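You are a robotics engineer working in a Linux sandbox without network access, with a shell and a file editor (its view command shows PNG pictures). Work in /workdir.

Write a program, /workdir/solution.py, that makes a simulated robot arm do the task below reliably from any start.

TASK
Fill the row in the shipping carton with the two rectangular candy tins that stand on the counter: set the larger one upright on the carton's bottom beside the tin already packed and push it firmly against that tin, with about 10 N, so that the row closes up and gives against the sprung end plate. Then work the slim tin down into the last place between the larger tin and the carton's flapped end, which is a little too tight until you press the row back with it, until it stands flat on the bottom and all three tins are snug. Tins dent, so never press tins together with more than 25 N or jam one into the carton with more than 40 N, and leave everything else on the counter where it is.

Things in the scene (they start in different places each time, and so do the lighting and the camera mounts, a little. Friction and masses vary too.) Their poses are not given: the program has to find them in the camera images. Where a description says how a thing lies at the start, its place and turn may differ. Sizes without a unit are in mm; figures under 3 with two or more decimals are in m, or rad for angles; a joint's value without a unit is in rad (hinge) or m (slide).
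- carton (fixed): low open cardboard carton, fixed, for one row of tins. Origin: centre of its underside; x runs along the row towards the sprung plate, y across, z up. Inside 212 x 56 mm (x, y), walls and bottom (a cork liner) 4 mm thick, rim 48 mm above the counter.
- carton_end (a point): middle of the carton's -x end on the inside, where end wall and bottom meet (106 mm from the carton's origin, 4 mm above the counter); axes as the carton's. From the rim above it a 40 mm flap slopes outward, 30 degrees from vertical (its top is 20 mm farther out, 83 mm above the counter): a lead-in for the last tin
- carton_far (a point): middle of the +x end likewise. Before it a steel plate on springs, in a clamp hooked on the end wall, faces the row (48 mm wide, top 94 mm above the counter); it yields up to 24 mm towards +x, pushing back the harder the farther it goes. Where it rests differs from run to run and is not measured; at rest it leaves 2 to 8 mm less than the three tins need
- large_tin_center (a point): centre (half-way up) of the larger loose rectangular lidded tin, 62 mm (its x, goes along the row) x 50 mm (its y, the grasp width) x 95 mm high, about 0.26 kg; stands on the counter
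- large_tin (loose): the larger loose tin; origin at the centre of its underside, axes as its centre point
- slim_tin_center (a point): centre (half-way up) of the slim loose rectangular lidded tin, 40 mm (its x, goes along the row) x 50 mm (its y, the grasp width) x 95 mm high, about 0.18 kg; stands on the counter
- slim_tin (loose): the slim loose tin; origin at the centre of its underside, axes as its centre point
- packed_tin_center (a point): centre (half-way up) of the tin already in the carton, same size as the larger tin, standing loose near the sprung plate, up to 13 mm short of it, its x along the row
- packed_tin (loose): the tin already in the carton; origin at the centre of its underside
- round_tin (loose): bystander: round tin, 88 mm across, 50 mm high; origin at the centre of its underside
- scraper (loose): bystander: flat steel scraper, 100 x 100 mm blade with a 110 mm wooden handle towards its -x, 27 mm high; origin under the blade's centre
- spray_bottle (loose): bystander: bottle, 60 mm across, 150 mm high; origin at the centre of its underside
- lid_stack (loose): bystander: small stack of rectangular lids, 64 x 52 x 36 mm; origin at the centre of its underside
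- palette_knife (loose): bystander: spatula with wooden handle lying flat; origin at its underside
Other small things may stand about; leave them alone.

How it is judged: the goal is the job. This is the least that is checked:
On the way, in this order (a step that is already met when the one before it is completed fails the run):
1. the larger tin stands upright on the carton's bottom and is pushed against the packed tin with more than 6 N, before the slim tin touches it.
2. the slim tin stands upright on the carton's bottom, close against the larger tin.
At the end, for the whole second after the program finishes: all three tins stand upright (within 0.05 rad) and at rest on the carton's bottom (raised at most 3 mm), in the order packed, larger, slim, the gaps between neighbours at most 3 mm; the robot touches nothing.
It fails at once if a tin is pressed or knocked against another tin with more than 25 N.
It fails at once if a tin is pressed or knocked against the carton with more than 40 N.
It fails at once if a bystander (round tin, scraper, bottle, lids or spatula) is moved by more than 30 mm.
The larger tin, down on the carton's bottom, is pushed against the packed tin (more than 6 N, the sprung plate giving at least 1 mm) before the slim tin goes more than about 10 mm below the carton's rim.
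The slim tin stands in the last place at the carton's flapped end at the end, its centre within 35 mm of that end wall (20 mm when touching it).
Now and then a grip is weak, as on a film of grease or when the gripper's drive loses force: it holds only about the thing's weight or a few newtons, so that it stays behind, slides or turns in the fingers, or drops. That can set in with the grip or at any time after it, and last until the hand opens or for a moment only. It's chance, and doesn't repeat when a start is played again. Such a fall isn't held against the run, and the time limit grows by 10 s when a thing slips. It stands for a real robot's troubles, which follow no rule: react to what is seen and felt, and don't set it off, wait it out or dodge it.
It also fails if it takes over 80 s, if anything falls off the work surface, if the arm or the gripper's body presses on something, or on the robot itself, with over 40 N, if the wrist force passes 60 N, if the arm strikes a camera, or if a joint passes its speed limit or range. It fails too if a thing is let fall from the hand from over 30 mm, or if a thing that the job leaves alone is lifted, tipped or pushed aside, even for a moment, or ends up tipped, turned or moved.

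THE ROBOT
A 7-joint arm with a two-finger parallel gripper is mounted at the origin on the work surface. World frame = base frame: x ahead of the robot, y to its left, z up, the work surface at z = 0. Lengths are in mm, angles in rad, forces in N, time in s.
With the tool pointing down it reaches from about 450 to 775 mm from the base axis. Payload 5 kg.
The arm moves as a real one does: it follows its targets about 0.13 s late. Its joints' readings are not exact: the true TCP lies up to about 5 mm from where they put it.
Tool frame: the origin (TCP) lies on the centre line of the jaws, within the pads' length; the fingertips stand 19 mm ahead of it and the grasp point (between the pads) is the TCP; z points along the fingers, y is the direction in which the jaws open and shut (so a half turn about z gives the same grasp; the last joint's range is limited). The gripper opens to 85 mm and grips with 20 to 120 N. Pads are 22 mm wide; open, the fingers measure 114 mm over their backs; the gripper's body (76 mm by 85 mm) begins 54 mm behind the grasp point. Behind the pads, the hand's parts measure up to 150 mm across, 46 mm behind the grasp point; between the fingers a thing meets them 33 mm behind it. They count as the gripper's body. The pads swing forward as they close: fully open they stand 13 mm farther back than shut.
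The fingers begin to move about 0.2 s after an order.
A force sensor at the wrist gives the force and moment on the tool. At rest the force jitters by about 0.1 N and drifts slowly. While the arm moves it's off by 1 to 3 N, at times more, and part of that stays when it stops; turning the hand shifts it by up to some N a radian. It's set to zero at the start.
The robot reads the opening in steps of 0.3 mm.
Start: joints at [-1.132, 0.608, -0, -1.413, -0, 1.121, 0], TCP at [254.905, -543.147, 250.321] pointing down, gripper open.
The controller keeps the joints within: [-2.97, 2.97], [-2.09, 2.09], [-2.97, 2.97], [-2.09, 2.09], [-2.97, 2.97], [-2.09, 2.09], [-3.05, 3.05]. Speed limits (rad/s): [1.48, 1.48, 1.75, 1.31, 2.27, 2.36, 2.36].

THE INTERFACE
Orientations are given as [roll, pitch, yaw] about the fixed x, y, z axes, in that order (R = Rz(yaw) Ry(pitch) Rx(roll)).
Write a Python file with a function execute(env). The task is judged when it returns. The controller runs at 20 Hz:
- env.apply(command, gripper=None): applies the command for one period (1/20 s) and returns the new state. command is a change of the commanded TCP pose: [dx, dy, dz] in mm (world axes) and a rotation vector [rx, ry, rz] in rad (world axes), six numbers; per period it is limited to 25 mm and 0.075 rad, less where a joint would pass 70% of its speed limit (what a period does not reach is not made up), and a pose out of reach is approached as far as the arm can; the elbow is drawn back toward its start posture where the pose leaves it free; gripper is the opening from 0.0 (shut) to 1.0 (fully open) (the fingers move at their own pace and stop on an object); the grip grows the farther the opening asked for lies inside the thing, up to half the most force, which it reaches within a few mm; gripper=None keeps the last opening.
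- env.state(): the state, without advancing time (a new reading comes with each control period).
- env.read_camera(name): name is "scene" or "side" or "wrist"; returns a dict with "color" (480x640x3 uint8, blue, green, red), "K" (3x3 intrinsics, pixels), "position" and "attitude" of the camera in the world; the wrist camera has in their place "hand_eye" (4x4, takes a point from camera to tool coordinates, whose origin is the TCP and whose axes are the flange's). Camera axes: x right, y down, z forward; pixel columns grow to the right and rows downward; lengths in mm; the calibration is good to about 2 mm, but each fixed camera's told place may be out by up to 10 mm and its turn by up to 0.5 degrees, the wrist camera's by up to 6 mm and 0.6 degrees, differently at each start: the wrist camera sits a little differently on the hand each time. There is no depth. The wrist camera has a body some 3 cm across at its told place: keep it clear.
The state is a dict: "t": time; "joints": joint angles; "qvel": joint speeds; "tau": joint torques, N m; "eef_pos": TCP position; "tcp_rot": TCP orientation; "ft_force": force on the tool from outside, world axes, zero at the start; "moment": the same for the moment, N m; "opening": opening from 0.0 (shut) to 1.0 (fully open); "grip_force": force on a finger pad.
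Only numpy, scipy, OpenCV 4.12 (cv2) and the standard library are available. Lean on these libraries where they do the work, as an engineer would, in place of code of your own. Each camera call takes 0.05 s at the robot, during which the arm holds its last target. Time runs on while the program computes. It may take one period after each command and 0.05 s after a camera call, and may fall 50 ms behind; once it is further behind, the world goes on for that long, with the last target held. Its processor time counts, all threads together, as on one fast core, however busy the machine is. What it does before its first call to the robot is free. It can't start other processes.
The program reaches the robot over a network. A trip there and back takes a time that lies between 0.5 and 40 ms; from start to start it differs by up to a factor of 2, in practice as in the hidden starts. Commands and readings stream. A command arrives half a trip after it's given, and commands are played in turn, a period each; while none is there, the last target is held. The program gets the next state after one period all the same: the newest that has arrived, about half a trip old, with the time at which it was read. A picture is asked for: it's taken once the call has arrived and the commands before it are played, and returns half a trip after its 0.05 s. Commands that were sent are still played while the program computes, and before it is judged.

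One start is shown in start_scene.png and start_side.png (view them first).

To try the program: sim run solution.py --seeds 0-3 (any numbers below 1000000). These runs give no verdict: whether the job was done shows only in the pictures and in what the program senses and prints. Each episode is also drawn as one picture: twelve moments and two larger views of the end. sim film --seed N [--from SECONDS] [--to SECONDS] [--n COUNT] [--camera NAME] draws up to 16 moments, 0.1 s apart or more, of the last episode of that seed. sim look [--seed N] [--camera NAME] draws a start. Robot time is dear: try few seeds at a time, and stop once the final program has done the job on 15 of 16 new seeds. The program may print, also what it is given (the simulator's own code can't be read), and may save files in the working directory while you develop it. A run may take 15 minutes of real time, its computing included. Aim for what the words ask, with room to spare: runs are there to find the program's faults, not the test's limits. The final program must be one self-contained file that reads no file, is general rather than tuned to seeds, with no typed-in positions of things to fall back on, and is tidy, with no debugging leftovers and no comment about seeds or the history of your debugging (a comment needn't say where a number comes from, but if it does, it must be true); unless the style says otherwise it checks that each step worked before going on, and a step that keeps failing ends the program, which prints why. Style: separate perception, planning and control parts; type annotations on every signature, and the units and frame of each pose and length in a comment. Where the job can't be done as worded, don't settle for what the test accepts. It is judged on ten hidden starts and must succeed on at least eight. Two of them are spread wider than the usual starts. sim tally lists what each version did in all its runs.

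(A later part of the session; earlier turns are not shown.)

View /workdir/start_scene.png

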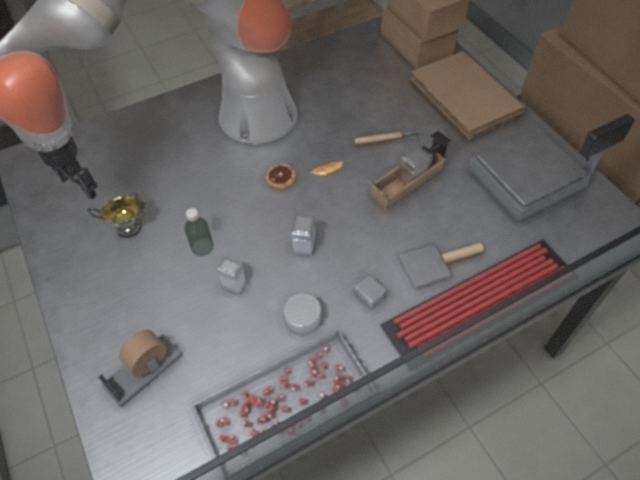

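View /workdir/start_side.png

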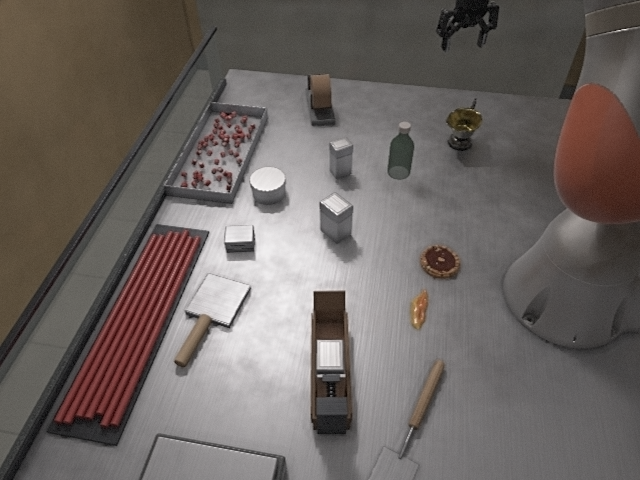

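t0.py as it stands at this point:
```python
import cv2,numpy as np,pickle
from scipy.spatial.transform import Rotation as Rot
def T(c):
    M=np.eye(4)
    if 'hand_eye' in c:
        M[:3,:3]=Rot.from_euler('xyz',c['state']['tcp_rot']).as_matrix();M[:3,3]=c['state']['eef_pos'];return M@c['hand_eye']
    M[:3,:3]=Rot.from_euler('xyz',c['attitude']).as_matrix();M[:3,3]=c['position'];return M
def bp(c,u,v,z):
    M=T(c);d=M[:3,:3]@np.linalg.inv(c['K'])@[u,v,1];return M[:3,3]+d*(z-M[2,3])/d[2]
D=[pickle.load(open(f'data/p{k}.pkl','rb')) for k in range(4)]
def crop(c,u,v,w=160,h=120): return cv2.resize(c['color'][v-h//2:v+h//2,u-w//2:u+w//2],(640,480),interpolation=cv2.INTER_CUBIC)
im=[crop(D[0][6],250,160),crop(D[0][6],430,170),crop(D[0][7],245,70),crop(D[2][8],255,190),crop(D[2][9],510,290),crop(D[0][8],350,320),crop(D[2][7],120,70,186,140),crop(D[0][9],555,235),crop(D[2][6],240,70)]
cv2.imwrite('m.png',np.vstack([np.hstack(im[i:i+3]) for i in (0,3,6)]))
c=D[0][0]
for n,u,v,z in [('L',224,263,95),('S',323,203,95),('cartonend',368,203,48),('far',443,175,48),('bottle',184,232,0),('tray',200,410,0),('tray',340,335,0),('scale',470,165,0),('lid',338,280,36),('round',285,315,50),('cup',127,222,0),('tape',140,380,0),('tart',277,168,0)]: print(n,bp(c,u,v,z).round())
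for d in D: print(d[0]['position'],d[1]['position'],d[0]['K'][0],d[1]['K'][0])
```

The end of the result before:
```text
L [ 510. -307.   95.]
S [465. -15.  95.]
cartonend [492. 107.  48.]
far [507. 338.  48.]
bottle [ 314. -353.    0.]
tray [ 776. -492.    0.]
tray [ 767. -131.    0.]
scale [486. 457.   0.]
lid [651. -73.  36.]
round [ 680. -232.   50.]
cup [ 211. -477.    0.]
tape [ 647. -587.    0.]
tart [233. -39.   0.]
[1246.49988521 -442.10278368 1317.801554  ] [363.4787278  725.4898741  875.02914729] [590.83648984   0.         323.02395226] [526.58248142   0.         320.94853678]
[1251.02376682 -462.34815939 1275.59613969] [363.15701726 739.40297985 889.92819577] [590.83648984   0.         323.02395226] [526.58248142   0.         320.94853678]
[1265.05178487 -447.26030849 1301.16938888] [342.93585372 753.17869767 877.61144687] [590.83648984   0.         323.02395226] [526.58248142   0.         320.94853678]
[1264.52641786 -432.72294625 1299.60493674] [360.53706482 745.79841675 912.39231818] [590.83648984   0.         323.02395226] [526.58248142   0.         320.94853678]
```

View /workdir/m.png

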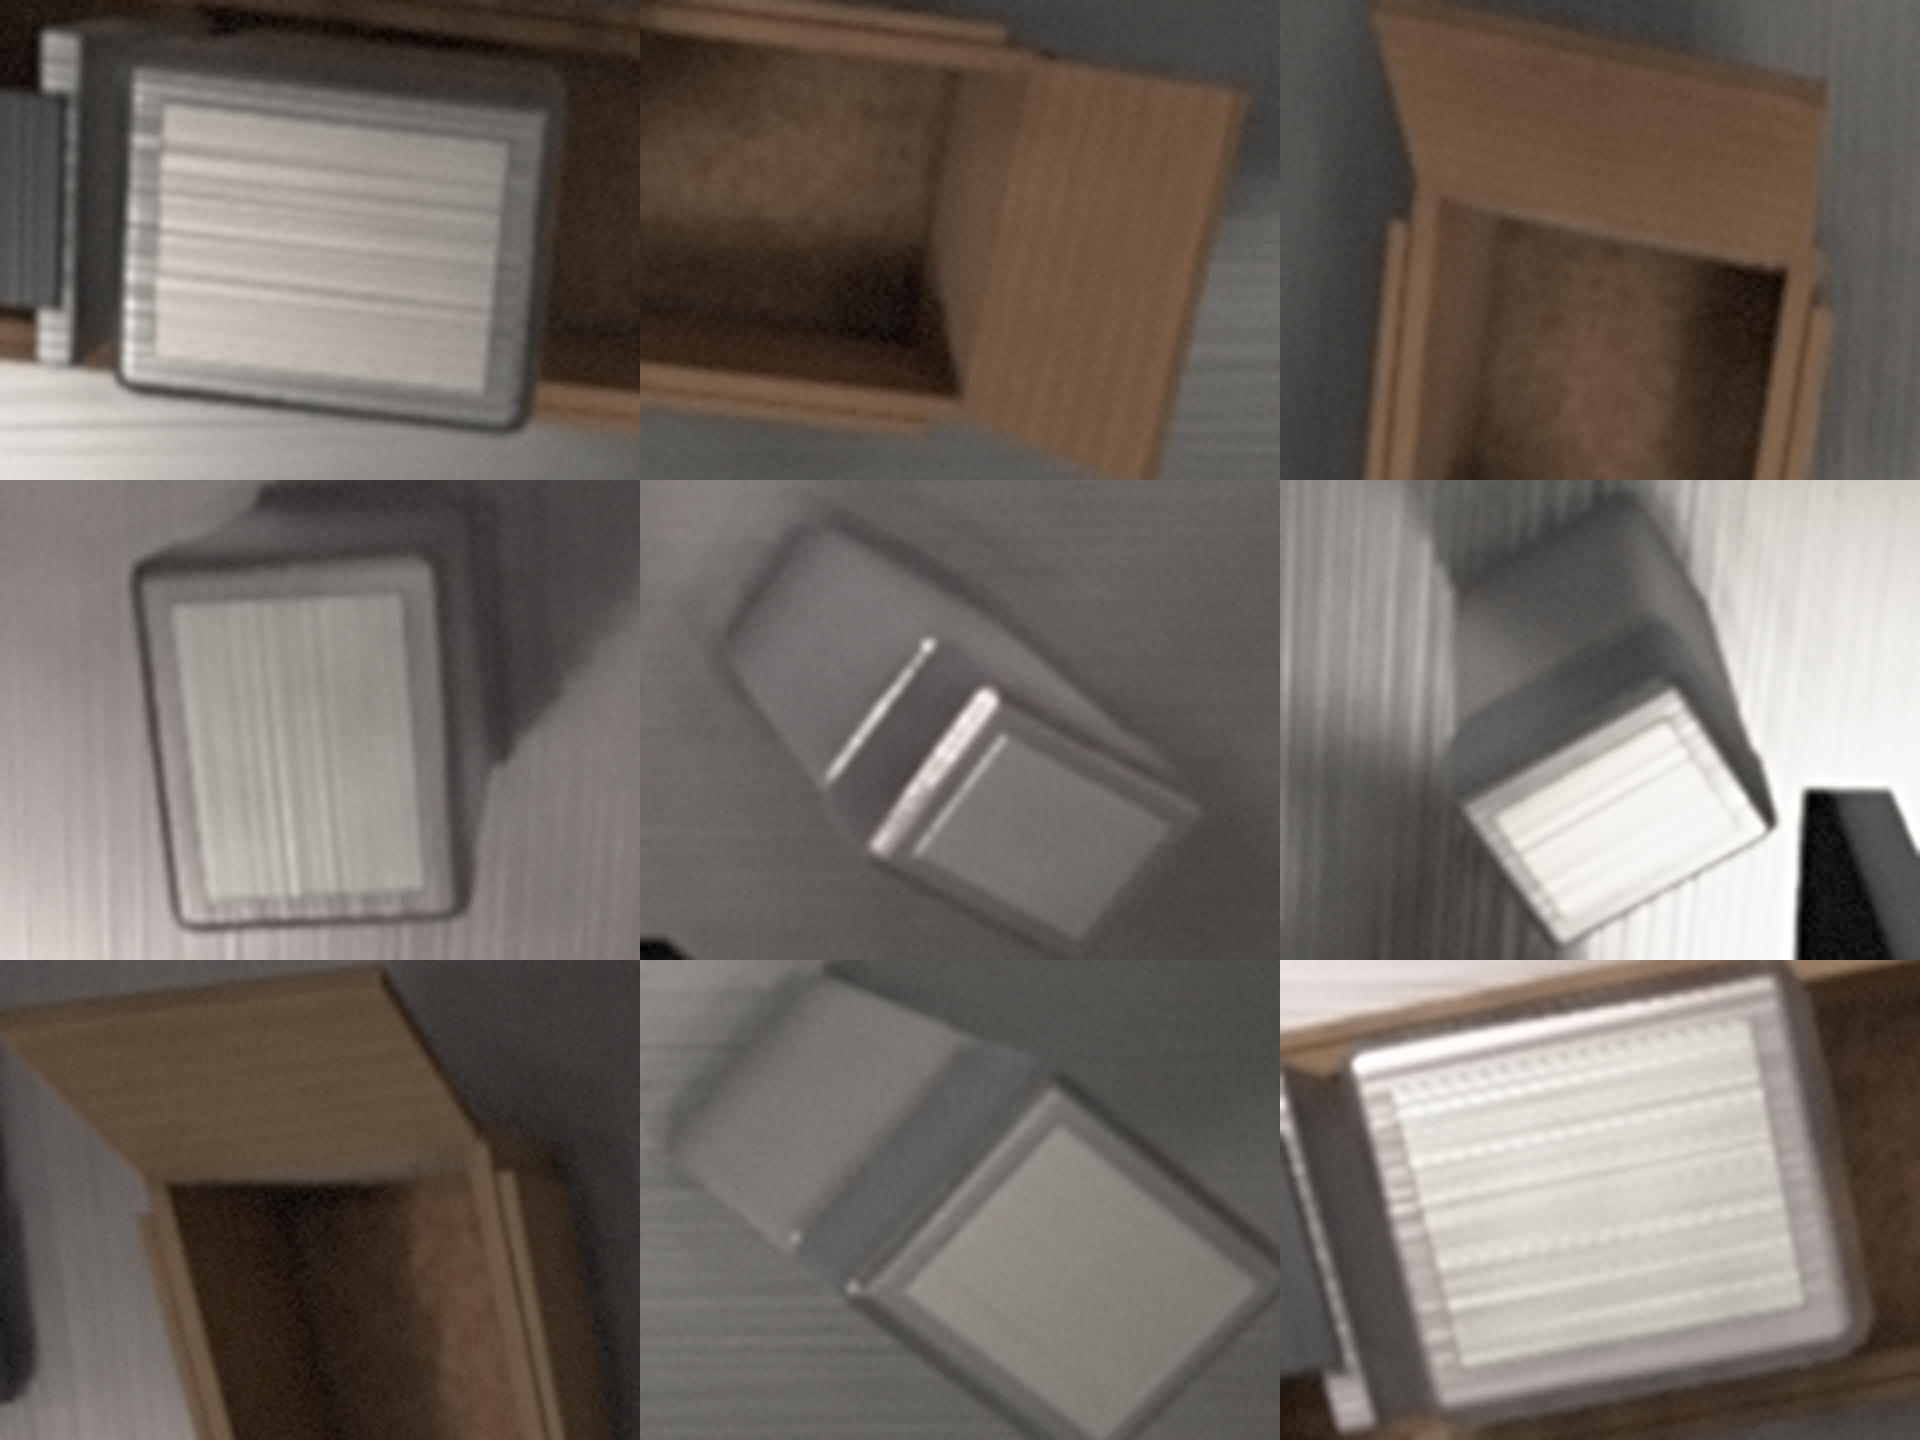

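```bash
cd /workdir; cat > part0.py <<'E'
"""Fill the row of a shipping carton with two candy tins.

Units: mm, rad, N, s; image positions in pixels.  A Pose is a 4x4 matrix that takes points from
a thing's own frame to the world (base) frame, unless its comment names another frame.
Own frames: tins and carton have their origin at the centre of the underside, x along the row,
z up; the tool frame has its origin at the TCP, z along the fingers, y along the jaws' travel.
"""
from __future__ import annotations

import itertools
from dataclasses import dataclass
from typing import Any, Callable, Sequence

import cv2
import numpy as np
from scipy.optimize import least_squares
from scipy.spatial.transform import Rotation

Array = np.ndarray
Pose = np.ndarray

# ============================================================================= geometry

TIN_WIDTH, TIN_HEIGHT = 50.0, 95.0  # mm, tin y and z
PANEL_INSET = 6.0                   # mm from a lid's outline to its brighter middle panel
SKIRT_Z = 73.0                      # mm, tin z of the lid's lower edge
END_X, FLOOR_Z, RIM_Z = -106.0, 4.0, 48.0  # mm, carton frame: flapped end wall, bottom, rim
INNER_Y, WALL_Y, OUTER_Y = 28.0, 32.0, 35.0  # mm, carton frame: wall inside, outside, side flap
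FLAP_X, FLAP_Z = -129.5, 80.6       # mm, carton frame: outer top edge of the lead-in flap
FLAP_SLOPE = float(np.tan(np.pi / 6))  # mm outward per mm above the rim


@dataclass(frozen=True)
class Tin:
    name: str
    length: float  # mm, tin x


LARGE, SLIM = Tin("larger tin", 62.0), Tin("slim tin", 40.0)


class StepFailed(Exception):
    """A step did not have the effect it should have."""


def make_pose(position: Sequence[float], yaw: float = 0.0, pitch: float = 0.0,
              roll: float = 0.0) -> Pose:
    """Pose from a position (mm) and fixed-axis angles (rad), both in the parent frame."""
    pose = np.eye(4)
    pose[:3, :3] = Rotation.from_euler("xyz", [roll, pitch, yaw]).as_matrix()
    pose[:3, 3] = position
    return pose


def offsets(steps: Array) -> Array:
    """(..., 6) shifts (mm) and rotation vectors (rad) as (..., 4, 4) transforms."""
    flat = np.reshape(steps, (-1, 6))
    out = np.tile(np.eye(4), (len(flat), 1, 1))
    out[:, :3, :3] = Rotation.from_rotvec(flat[:, 3:]).as_matrix()
    out[:, :3, 3] = flat[:, :3]
    return out.reshape(np.shape(steps)[:-1] + (4, 4))


def transform(pose: Pose, points: Array | Sequence[float]) -> Array:
    """Points (mm) from the pose's own frame to its parent frame."""
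    return np.asarray(points) @ pose[:3, :3].T + pose[:3, 3]


def relative(frame: Pose, pose: Pose) -> Pose:
    """The pose expressed in the given frame (both have the same parent frame)."""
    return np.linalg.solve(frame, pose)


def yaw_of(pose: Pose) -> float:
    """Heading (rad) of the pose's x axis in its parent frame."""
    return float(np.arctan2(pose[1, 0], pose[0, 0]))


def tilt_of(pose: Pose) -> float:
    """Angle (rad) between the pose's z axis and its parent's."""
    return float(np.arccos(np.clip(pose[2, 2], -1.0, 1.0)))


def nearest_half_turn(yaw: float, wanted: float) -> float:
    """The angle yaw + k pi (rad) that is closest to the wanted one."""
    return yaw + np.pi * round((wanted - yaw) / np.pi)


E
cat > part1.py <<'E'
# ============================================================================= perception

GREY, BROWN = 0, 1  # image channels in which edges are sought


@dataclass(frozen=True)
class Edge:
    """A straight edge of a thing; ends in mm in the thing's own frame."""
    start: Sequence[float]
    end: Sequence[float]
    channel: int = GREY
    signed: bool = False  # the channel is higher on the left of start -> end, as the camera sees it
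    weight: float = 1.0


Model = Callable[[Array], list[Edge]]  # camera position (mm, own frame) -> the visible edges


def rectangle(half_x: float, half_y: float, z: float) -> Array:
    """Corners (mm, own frame) of a level rectangle, anticlockwise from above, +x side first."""
    return np.array([[half_x, -half_y, z], [half_x, half_y, z],
                     [-half_x, half_y, z], [-half_x, -half_y, z]])


def tin_model(tin: Tin, body: bool = True) -> Model:
    """Edges of a tin: its lid and, unless the carton hides it, its body."""
    half_x, half_y = tin.length / 2, TIN_WIDTH / 2
    panel = rectangle(half_x - PANEL_INSET, half_y - PANEL_INSET, TIN_HEIGHT)
    top = rectangle(half_x, half_y, TIN_HEIGHT - 1.5)
    skirt = rectangle(half_x - 0.7, half_y - 0.7, SKIRT_Z)
    foot = rectangle(half_x - 0.7, half_y - 0.7, 1.0)

    def edges(eye: Array) -> list[Edge]:
        facing = [eye[0] > half_x, eye[1] > half_y, eye[0] < -half_x, eye[1] < -half_y]
        found = []
        for i in range(4):
            j = (i + 1) % 4
            found.append(Edge(panel[i], panel[j], signed=True))
            found.append(Edge(top[i], top[j], weight=0.25 if facing[i] else 0.5))
            if body and facing[i]:
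                found.append(Edge(foot[i], foot[j], weight=0.3))
            if body and facing[i] != facing[j]:
                found.append(Edge(foot[j], skirt[j], weight=0.3))
        return found

    return edges


def carton_model(eye: Array) -> list[Edge]:
    """Edges of the carton that show from above its centre line."""
    found = [Edge((FLAP_X, WALL_Y, FLAP_Z), (FLAP_X, -WALL_Y, FLAP_Z), BROWN, True)]
    for side in (1, -1):
        lines = [((-25, OUTER_Y, RIM_Z), (-100, OUTER_Y, RIM_Z), BROWN, 0.7),
                 ((100, OUTER_Y, RIM_Z), (60, OUTER_Y, RIM_Z), BROWN, 0.7),
                 ((-102, INNER_Y, RIM_Z), (-40, INNER_Y, RIM_Z), GREY, 0.7),
                 ((END_X - 5, WALL_Y, RIM_Z + 8.7), (END_X - 20, WALL_Y, RIM_Z + 34.6), BROWN, 0.7)]
        for start, end, channel, weight in lines:
            if channel == GREY or side * eye[1] < OUTER_Y:
                ends = np.array([start, end][::side]) * (1, side, 1)
                found.append(Edge(ends[0], ends[1], channel, True, weight))
    return found


class View:
    """One picture and the place it was taken from."""

    def __init__(self, frame: dict[str, Any], tool: Pose, opening: float) -> None:
        """tool: TCP pose (world); opening: of the jaws, mm."""
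        self.K = np.asarray(frame["K"])
        colour = frame["color"].astype(np.float32)
        grey = cv2.cvtColor(colour, cv2.COLOR_BGR2GRAY)
        redness = colour[..., 2] - colour[..., 0]
        self.channels = (np.log(grey + 20.0), redness / 100.0)
        hsv = cv2.cvtColor(cv2.blur(frame["color"], (3, 3)), cv2.COLOR_BGR2HSV)
        self.cardboard = (cv2.inRange(hsv, (6, 70, 20), (24, 220, 255)) > 0).astype(np.float32)
        self.clear = np.ones_like(grey)  # 0 where the fingers hide the scene
        self.on_wrist = "hand_eye" in frame
        if self.on_wrist:
            self.told = tool @ frame["hand_eye"]  # camera pose (world) before calibration
            self._mask_fingers(np.linalg.inv(frame["hand_eye"]), opening)
        else:
            self.told = make_pose(frame["position"], *frame["attitude"][::-1])
        self.tool = tool

    def _mask_fingers(self, tool_to_camera: Pose, opening: float) -> None:
        pad = opening / 2  # mm, tool y
        tip = 22.0 - 13.0 * (opening / 85.0) ** 2  # mm, tool z, with a margin
        outline = np.array([[14, pad - 1, tip], [14, pad + 16, tip], [22, pad + 40, -35],
                            [22, pad - 1, -30], [-14, pad - 1, tip], [-14, pad - 1, -35]])
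        for side in (1, -1):
            pixels = self.pixels(transform(tool_to_camera, outline * (1, side, 1)))
            cv2.fillConvexPoly(self.clear, cv2.convexHull(pixels.astype(np.int32)), 0.0)

    def pixels(self, points: Array) -> Array:
        """Image positions of points (mm, camera frame)."""
        return points[..., :2] / points[..., 2:] * self.K[[0, 1], [0, 1]] + self.K[:2, 2]


def sample(image: Array, pixels: Array, border: int = cv2.BORDER_REPLICATE) -> Array:
    """Interpolated image values at (n, ..., 2) positions."""
    flat = pixels.reshape(len(pixels), -1, 2).astype(np.float32)
    values = cv2.remap(image, flat, None, cv2.INTER_LINEAR, borderMode=border)
    return values.reshape(pixels.shape[:-1])


def left_normal(pixels: Array) -> Array:
    """Unit normals (..., 2) to the left of image lines given as (..., n, 2) points."""
    along = pixels[..., -1, :] - pixels[..., 0, :]
    return along[..., ::-1] * (1, -1) / (np.linalg.norm(along, axis=-1, keepdims=True) + 1e-9)


def grid(**spans: tuple[float, float]) -> Array:
    """Own-frame transforms on a grid; x=(reach, step) in mm, rx=(reach, step) in rad, and so on."""
    axes = []
    for name in ("x", "y", "z", "rx", "ry", "rz"):
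        reach, step = spans.get(name, (0.0, 1.0))
        axes.append(np.linspace(-reach, reach, 2 * round(reach / step) + 1))
    return offsets(np.stack(np.meshgrid(*axes), axis=-1).reshape(-1, 6))


@dataclass
class Target:
    """A thing whose pose is being fitted to pictures."""
    model: Model
    pose: Pose
    views: Sequence[View]
    freedom: Sequence[float]  # how far the pose may be off: shifts (mm), turns (rad), own frame


ON_COUNTER = (10.0, 10.0, 1.5, 0.003, 0.003, 0.2)
MOUNT_ERROR = np.array([3.0, 3.0, 3.0, 0.006, 0.006, 0.006])  # mm and rad, camera frame
MAP_ORIGIN = np.array([150.0, -650.0])  # mm, world x and y of the top-down maps' first cell
MAP_SIZE, MAP_CELL = (350, 650), 2.0    # cells along x and y; mm per cell


class Vision:
    """Finds things by their edges, and calibrates the wrist camera's mount on them."""

    def __init__(self) -> None:
        self.mount = np.eye(4)  # true wrist camera in the frame of the told one

    def camera(self, view: View) -> Pose:
        return view.told @ self.mount if view.on_wrist else view.told

    def top_down(self, view: View, image: Array, height: float) -> Array:
        """The image mapped onto the level plane at the given height (mm, world z)."""
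        plane = np.array([[MAP_CELL, 0, MAP_ORIGIN[0]], [0, MAP_CELL, MAP_ORIGIN[1]],
                          [0, 0, height], [0, 0, 1]])
        homography = view.K @ np.linalg.inv(self.camera(view))[:3] @ plane
        return cv2.warpPerspective(image, homography, MAP_SIZE,
                                   flags=cv2.INTER_LINEAR | cv2.WARP_INVERSE_MAP)

    @staticmethod
    def peaks(scores: Array, yaws: Array, count: int) -> list[Pose]:
        """Poses on the counter at the best separate peaks of one top-down map per yaw."""
        best = scores.max(axis=0)
        found = []
        for _ in range(count):
            cell = cv2.minMaxLoc(best)[3]
            yaw = yaws[scores[:, cell[1], cell[0]].argmax()]
            found.append(make_pose([*(MAP_ORIGIN + MAP_CELL * np.array(cell)), 0.0], yaw))
            cv2.circle(best, cell, 8, -1e9, -1)
        return found

    @staticmethod
    def kernel_axes(reach: float, yaw: float) -> tuple[Array, Array]:
        """Own-frame x and y (mm) of the cells of a map kernel for a thing turned by yaw."""
        cells = int(reach / MAP_CELL)
        y, x = np.mgrid[-cells:cells + 1, -cells:cells + 1] * MAP_CELL
        return x * np.cos(yaw) + y * np.sin(yaw), y * np.cos(yaw) - x * np.sin(yaw)

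    def spot_carton(self, views: Sequence[View]) -> Pose:
        """Rough carton pose: a lone strip of cardboard colour, solid at its flapped end."""
        seen = sum(self.top_down(v, v.clear, 40.0) for v in views)
        brown = sum(self.top_down(v, v.cardboard * v.clear, 40.0) for v in views)
        brown = (brown / np.maximum(seen, 2.0)) ** 2
        yaws = np.linspace(-np.pi, np.pi, 60, endpoint=False)
        scores = []
        for yaw in yaws:
            x, y = self.kernel_axes(170.0, yaw)
            strip = (x > -120) & (x < 108) & (abs(y) < OUTER_Y)
            solid = strip & ((x < -20) | (abs(y) > INNER_Y - 3))
            around = (abs(x + 6) < 150) & (abs(y) < 65) & ~strip
            scores.append(cv2.filter2D(brown, -1, solid / solid.sum() - 1.5 * around / around.sum()))
        return self.peaks(np.array(scores), yaws, 1)[0]

    def spot_rectangles(self, views: Sequence[View], sizes: Sequence[tuple[float, float]],
                        height: float, count: int) -> list[Pose]:
        """Poses on the counter under concentric level rectangles (sizes and height in mm)."""
        field, seen = 0.0, 0.0  # edge directions as doubled angles, summed over the views
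        for view in views:
            grey = self.top_down(view, cv2.GaussianBlur(view.channels[GREY], (0, 0), 0.8), height)
            clear = cv2.erode(self.top_down(view, view.clear, height), np.ones((5, 5)))
            slope = (cv2.Sobel(grey, -1, 1, 0) + 1j * cv2.Sobel(grey, -1, 0, 1)) / 8
            field = field + clear * slope ** 2 / (abs(slope) ** 2 + 0.02 ** 2)
            seen = seen + clear
        field = field / np.maximum(seen, 1.5)
        yaws = np.linspace(0, np.pi, 24, endpoint=False)
        scores = []
        for yaw in yaws:
            x, y = self.kernel_axes(np.hypot(*sizes[0]) / 2 + 4, yaw)
            kernel = np.zeros_like(x)
            for length, width in sizes:
                ends = np.exp(-(abs(x) - length / 2) ** 2 / 4) * (abs(y) < width / 2 - 2)
                sides = np.exp(-(abs(y) - width / 2) ** 2 / 4) * (abs(x) < length / 2 - 2)
                kernel += ends / ends.sum() - sides / sides.sum()
            aligned = (field * np.exp(-2j * yaw)).real.astype(np.float32)
            scores.append(cv2.filter2D(aligned, -1, kernel))
        return self.peaks(np.array(scores), yaws, count)

    def search(self, model: Model, poses: Array, views: Sequence[View],
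               blur: float) -> tuple[Pose, float]:
        """The pose among (n, 4, 4) whose edges show best, and its score (0 to 1); blur in pixels."""
        total, weights = np.zeros(len(poses)), np.zeros(len(poses))
        whole = 0.0
        for view in views:
            in_camera = (np.linalg.inv(self.camera(view)) @ poses).astype(np.float32)
            edges = model(np.linalg.inv(in_camera[len(poses) // 2])[:3, 3])
            images = {c: cv2.GaussianBlur(view.channels[c], (0, 0), blur)
                      for c in {edge.channel for edge in edges}}
            whole = sum(edge.weight for edge in edges)
            for edge in edges:
                points = np.linspace([*edge.start, 1], [*edge.end, 1], 10, dtype=np.float32)[1:-1]
                pixels = view.pixels((in_camera[:, :3] @ points.T).swapaxes(1, 2))
                across = blur * left_normal(pixels)[:, None]
                clear = sample(view.clear, pixels, cv2.BORDER_CONSTANT)
                image = images[edge.channel]
                step = sample(image, pixels + across) - sample(image, pixels - across)
                strength = (clear * step / (abs(step) + 0.04)).mean(axis=1)
                total += edge.weight * (strength if edge.signed else abs(strength))
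                weights += edge.weight * clear.mean(axis=1)
        scores = total / np.maximum(weights, 0.5 * whole * len(views))
        return poses[scores.argmax()], float(scores.max())

    def edge_points(self, target: Target, view: View, reach: float) -> Array:
        """Image edges within reach (pixels) of the target's.

        Rows: model point (mm, own frame), edge pixel, edge normal, weight.
        """
        in_camera = relative(self.camera(view), target.pose)
        shifts = np.arange(-reach - 1, reach + 1.01, 0.25)
        rows = []
        for edge in target.model(np.linalg.inv(in_camera)[:3, 3]):
            points = np.linspace(edge.start, edge.end, 58)[5:-5].reshape(4, 12, 3)
            pixels = view.pixels(transform(in_camera, points))
            normal = left_normal(pixels.reshape(-1, 2))
            strips = pixels[:, :, None] + shifts[:, None] * normal
            clear = sample(view.clear, strips, cv2.BORDER_CONSTANT).min(axis=(1, 2)) > 0.5
            profiles = sample(view.channels[edge.channel], strips).mean(axis=1)
            steps = profiles[:, 8:] - profiles[:, :-8]
            for piece in np.flatnonzero(clear):
                step = steps[piece] if edge.signed else abs(steps[piece])
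                peak = step.argmax()
                if 0 < peak < len(step) - 1 and step[peak] > 0.015:
                    near = slice(max(peak - 4, 0), peak + 5)
                    shift = np.average(shifts[4:-4][near],
                                       weights=np.maximum(step[near] - 0.7 * step[peak], 0))
                    rows.append([*points[piece].mean(axis=0),
                                 *(pixels[piece].mean(axis=0) + shift * normal), *normal,
                                 edge.weight * step[peak] / (step[peak] + 0.04)])
        return np.array(rows).reshape(-1, 8)

    def fit(self, targets: Sequence[Target], reaches: Sequence[float],
            calibrate: bool = False) -> None:
        """Refine the targets' poses, and the camera mount if asked; one round per reach (pixels)."""
        starts = np.array([target.pose for target in targets])
        scales = np.array([target.freedom for target in targets] + [MOUNT_ERROR] * calibrate)
        guess = np.zeros_like(scales)
        if calibrate:
            turn = Rotation.from_matrix(self.mount[:3, :3]).as_rotvec()
            guess[-1] = np.r_[self.mount[:3, 3], turn] / MOUNT_ERROR

        def adopt(values: Array) -> None:
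            changes = offsets(values.reshape(-1, 6) * scales)
            for target, start, change in zip(targets, starts, changes):
                target.pose = start @ change
            if calibrate:
                self.mount = changes[-1]

        def residuals(values: Array, matches: list[tuple[Target, View, Array]]) -> Array:
            adopt(values)
            parts = [0.5 * values]
            for target, view, rows in matches:
                in_camera = relative(self.camera(view), target.pose)
                miss = view.pixels(transform(in_camera, rows[:, :3])) - rows[:, 3:5]
                miss = (miss * rows[:, 5:7]).sum(axis=1)
                parts.append(rows[:, 7] * np.sign(miss) * np.sqrt(np.log1p((miss / 0.6) ** 2)))
            return np.concatenate(parts)

        for reach in reaches:
            matches = [(t, v, self.edge_points(t, v, reach)) for t in targets for v in t.views]
            guess = least_squares(residuals, guess.ravel(), args=(matches,), max_nfev=15, ftol=1e-3).x
            adopt(guess)

    def locate(self, model: Model, guess: Pose, views: Sequence[View], reach: float,
               turn: float) -> tuple[Pose, float]:
        """Pose and score of an upright thing within reach (mm) and turn (rad) of the guess."""
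        steps = grid(x=(reach, 1.5), y=(reach, 1.5), rz=(turn, turn / 4))
        target = Target(model, self.search(model, guess @ steps, views, 1.5)[0], views, ON_COUNTER)
        self.fit([target], (3, 2))
        return self.search(model, target.pose[None], views, 1.2)


E
cat > dbg.py <<'E'
import cv2,numpy as np,pickle,time
from solution import *
np.set_printoptions(precision=3,suppress=True,linewidth=150)
def load(f):
    out=[]
    for c in pickle.load(open(f,'rb')):
        s=c['state'];v=View(c,make_pose(s['eef_pos'],*s['tcp_rot'][::-1]),s['opening']*85);v.img=c['color'];v.t=s['t'];out.append(v)
    return out
def draw(V,v,things,sc=1,crop=None):
    im=cv2.resize(v.img,None,fx=sc,fy=sc,interpolation=cv2.INTER_CUBIC)
    cs,_=cv2.findContours((cv2.resize(v.clear,None,fx=sc,fy=sc)<.5).astype(np.uint8),0,1);cv2.drawContours(im,cs,-1,(255,0,0),1)
    for m,p in things:
        r=relative(V.camera(v),p)
        for e in m(np.linalg.inv(r)[:3,3]):
            for q in (v.pixels(transform(r,np.linspace(e.start,e.end,12)))+.5)*sc-.5:
                if abs(q).max()<1e4: cv2.circle(im,tuple((q*16).astype(int)),14,(0,0,255) if e.signed else (0,255,0),-1,cv2.LINE_AA,4)
    return im
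def mont(ims,f='m.png',n=3):
    ims=list(ims)
    while len(ims)%n: ims.append(ims[0]*0)
    cv2.imwrite(f,np.vstack([np.hstack(ims[i:i+n]) for i in range(0,len(ims),n)]))
def P(p): return np.r_[p[:3,3],Rotation.from_matrix(p[:3,:3]).as_euler('xyz')]
E
cat part0.py part1.py > solution.py
cat > t1.py <<'E'
from dbg import *
cv2.setNumThreads(1)
ims=[]
for k in range(4):
    vs=load(f'data/p{k}.pkl');V=Vision();t=time.process_time()
    c=V.spot_carton(vs[:5]);print(k,'carton',P(c),time.process_time()-t, P(V.spot_carton(vs[:2])))
    th=[(carton_model,c)]
    for tin in (LARGE,SLIM):
        t=time.process_time()
        cs=V.spot_rectangles(vs[2:5],[(tin.length-1,49),(tin.length-12,38)],95,5);print(time.process_time()-t)
        r=[V.locate(tin_model(tin),g,vs[2:5],6,.12) for g in cs]
        for p,s in r: print(tin.name,P(p),s)
        print(time.process_time()-t)
        th.append((tin_model(tin),max(r,key=lambda a:a[1])[0]))
    ims+=[draw(V,v,th) for v in vs[2:5]]
mont(ims)
E
OMP_NUM_THREADS=1 python3 t1.py
```

View /workdir/m.png

```text
0 carton [492.    196.      0.      0.      0.      1.466] 0.7314726629999999 [268.     42.      0.      0.      0.      1.466]
0.2686428729999999
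larger tin [ 518.196 -315.436   -0.335    0.001   -0.003    0.96 ] 0.6433902063671438
larger tin [493.074 223.918  -0.902  -0.001   0.      1.448] 0.6268156177725698
larger tin [518.878 274.222   0.117  -0.      0.     -3.107] 0.24079887733274233
larger tin [539.914  37.639   0.531   0.     -0.      1.595] 0.11073546829192446
larger tin [664.216 -77.769  -0.559   0.     -0.      2.831] 0.23151170993544118
0.4800395450000001
0.23124822899999975
slim tin [ 519.075 -306.323    4.413    0.      -0.       2.517] 0.3953288275411497
slim tin [470.378 -14.445  -0.45   -0.      0.001   2.188] 0.5559194892000833
slim tin [ 525.925 -299.403    2.74    -0.       0.       0.958] 0.48619633524126304
slim tin [496.323 213.026  -1.169   0.     -0.      3.029] 0.38174773420868674
slim tin [489.065 107.246  -2.802  -0.     -0.      1.66 ] 0.17804383993028922
0.4157674499999997
1 carton [438.    196.      0.      0.      0.      1.361] 0.5599363959999999 [ 578.   -508.      0.      0.      0.      1.99]
0.2623856510000002
larger tin [ 434.305 -161.891   -1.7      0.       0.001    0.741] 0.5507803374738447
larger tin [438.463 218.416   0.376   0.      0.      1.397] 0.3942603257019072
larger tin [ 463.815 -200.806   -0.528    0.      -0.       0.838] 0.05511715725048512
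larger tin [ 514.242 -245.559    2.832    0.      -0.      -0.067] 0.3594041896405441
larger tin [658.567 -39.496   0.751   0.      0.      0.282] 0.30582164114619037
0.4579691269999997
0.2277161569999997
slim tin [ 512.454 -249.941    0.325    0.       0.       1.518] 0.5457326254264006
slim tin [ 427.812 -175.935   -0.168    0.001    0.       0.733] 0.4032563754933607
slim tin [ 442.61  -154.293   -1.768    0.       0.001    0.758] 0.4349116918477435
slim tin [437.28  229.729  -0.252   0.      0.      1.398] 0.3568005941539484
slim tin [453.329 275.169  -0.849  -0.      0.001   2.958] 0.25610893423246556
0.4150046490000001
2 carton [548.   200.     0.     0.     0.     1.78] 0.5237206420000007 [558.   166.     0.     0.     0.     1.78]
0.2645153820000008
larger tin [ 546.465 -114.169   -0.201    0.       0.003    1.687] 0.6009420164679882
larger tin [541.143 224.398  -0.767   0.      0.      1.74 ] 0.6826521831465174
larger tin [ 474.928 -281.825   -0.947   -0.      -0.       1.062] 0.2552632195993684
larger tin [532.447 280.2    -0.985   0.      0.      0.239] 0.3607741509800526
larger tin [694.567 -34.581  -0.224   0.      0.      2.969] 0.3450520757092848
0.45526027500000055
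0.23009736800000002
slim tin [ 473.091 -279.696    3.846    0.       0.001    2.641] 0.536104330287217
slim tin [ 551.345 -112.26     2.38    -0.       0.       0.124] 0.3861596234726657
slim tin [543.095 213.511  -0.739   0.      0.      1.734] 0.5175293391355831
slim tin [ 545.01  -102.791   -1.131    0.001    0.       1.697] 0.46993790329481555
slim tin [539.649 233.131  -1.842  -0.     -0.      1.756] 0.5002360586719428
0.42966560200000004
3 carton [540.    134.      0.      0.      0.      1.361] 0.5457091899999993 [532.     16.      0.      0.      0.     -1.571]
0.2597429799999995
larger tin [ 587.884 -299.232    0.193   -0.001   -0.      -0.018] 0.48024817666155817
larger tin [544.695 155.162   0.911  -0.      0.      1.35 ] 0.5591387227833852
larger tin [663.559 -52.508  -0.576  -0.      0.      0.163] 0.33020070985294026
larger tin [561.446 212.971   1.506  -0.      0.      1.371] 0.20097880617338648
larger tin [648.787  -4.786  -1.292   0.      0.      0.186] 0.2546309442217674
0.44165982999999986
0.22710189699999894
slim tin [ 579.401 -311.693    0.007    0.       0.       1.548] 0.29815567807432447
slim tin [548.876 166.126   4.04    0.001  -0.001   1.351] 0.4848321859706182
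slim tin [534.93  140.499  -0.268   0.     -0.001   1.344] 0.5077511796981451
slim tin [ 603.222 -299.558   -0.148   -0.       0.      -0.014] 0.37014438070196837
slim tin [ 401.569 -205.885    0.211    0.001    0.       0.156] 0.47031871349585824
0.41751468
```

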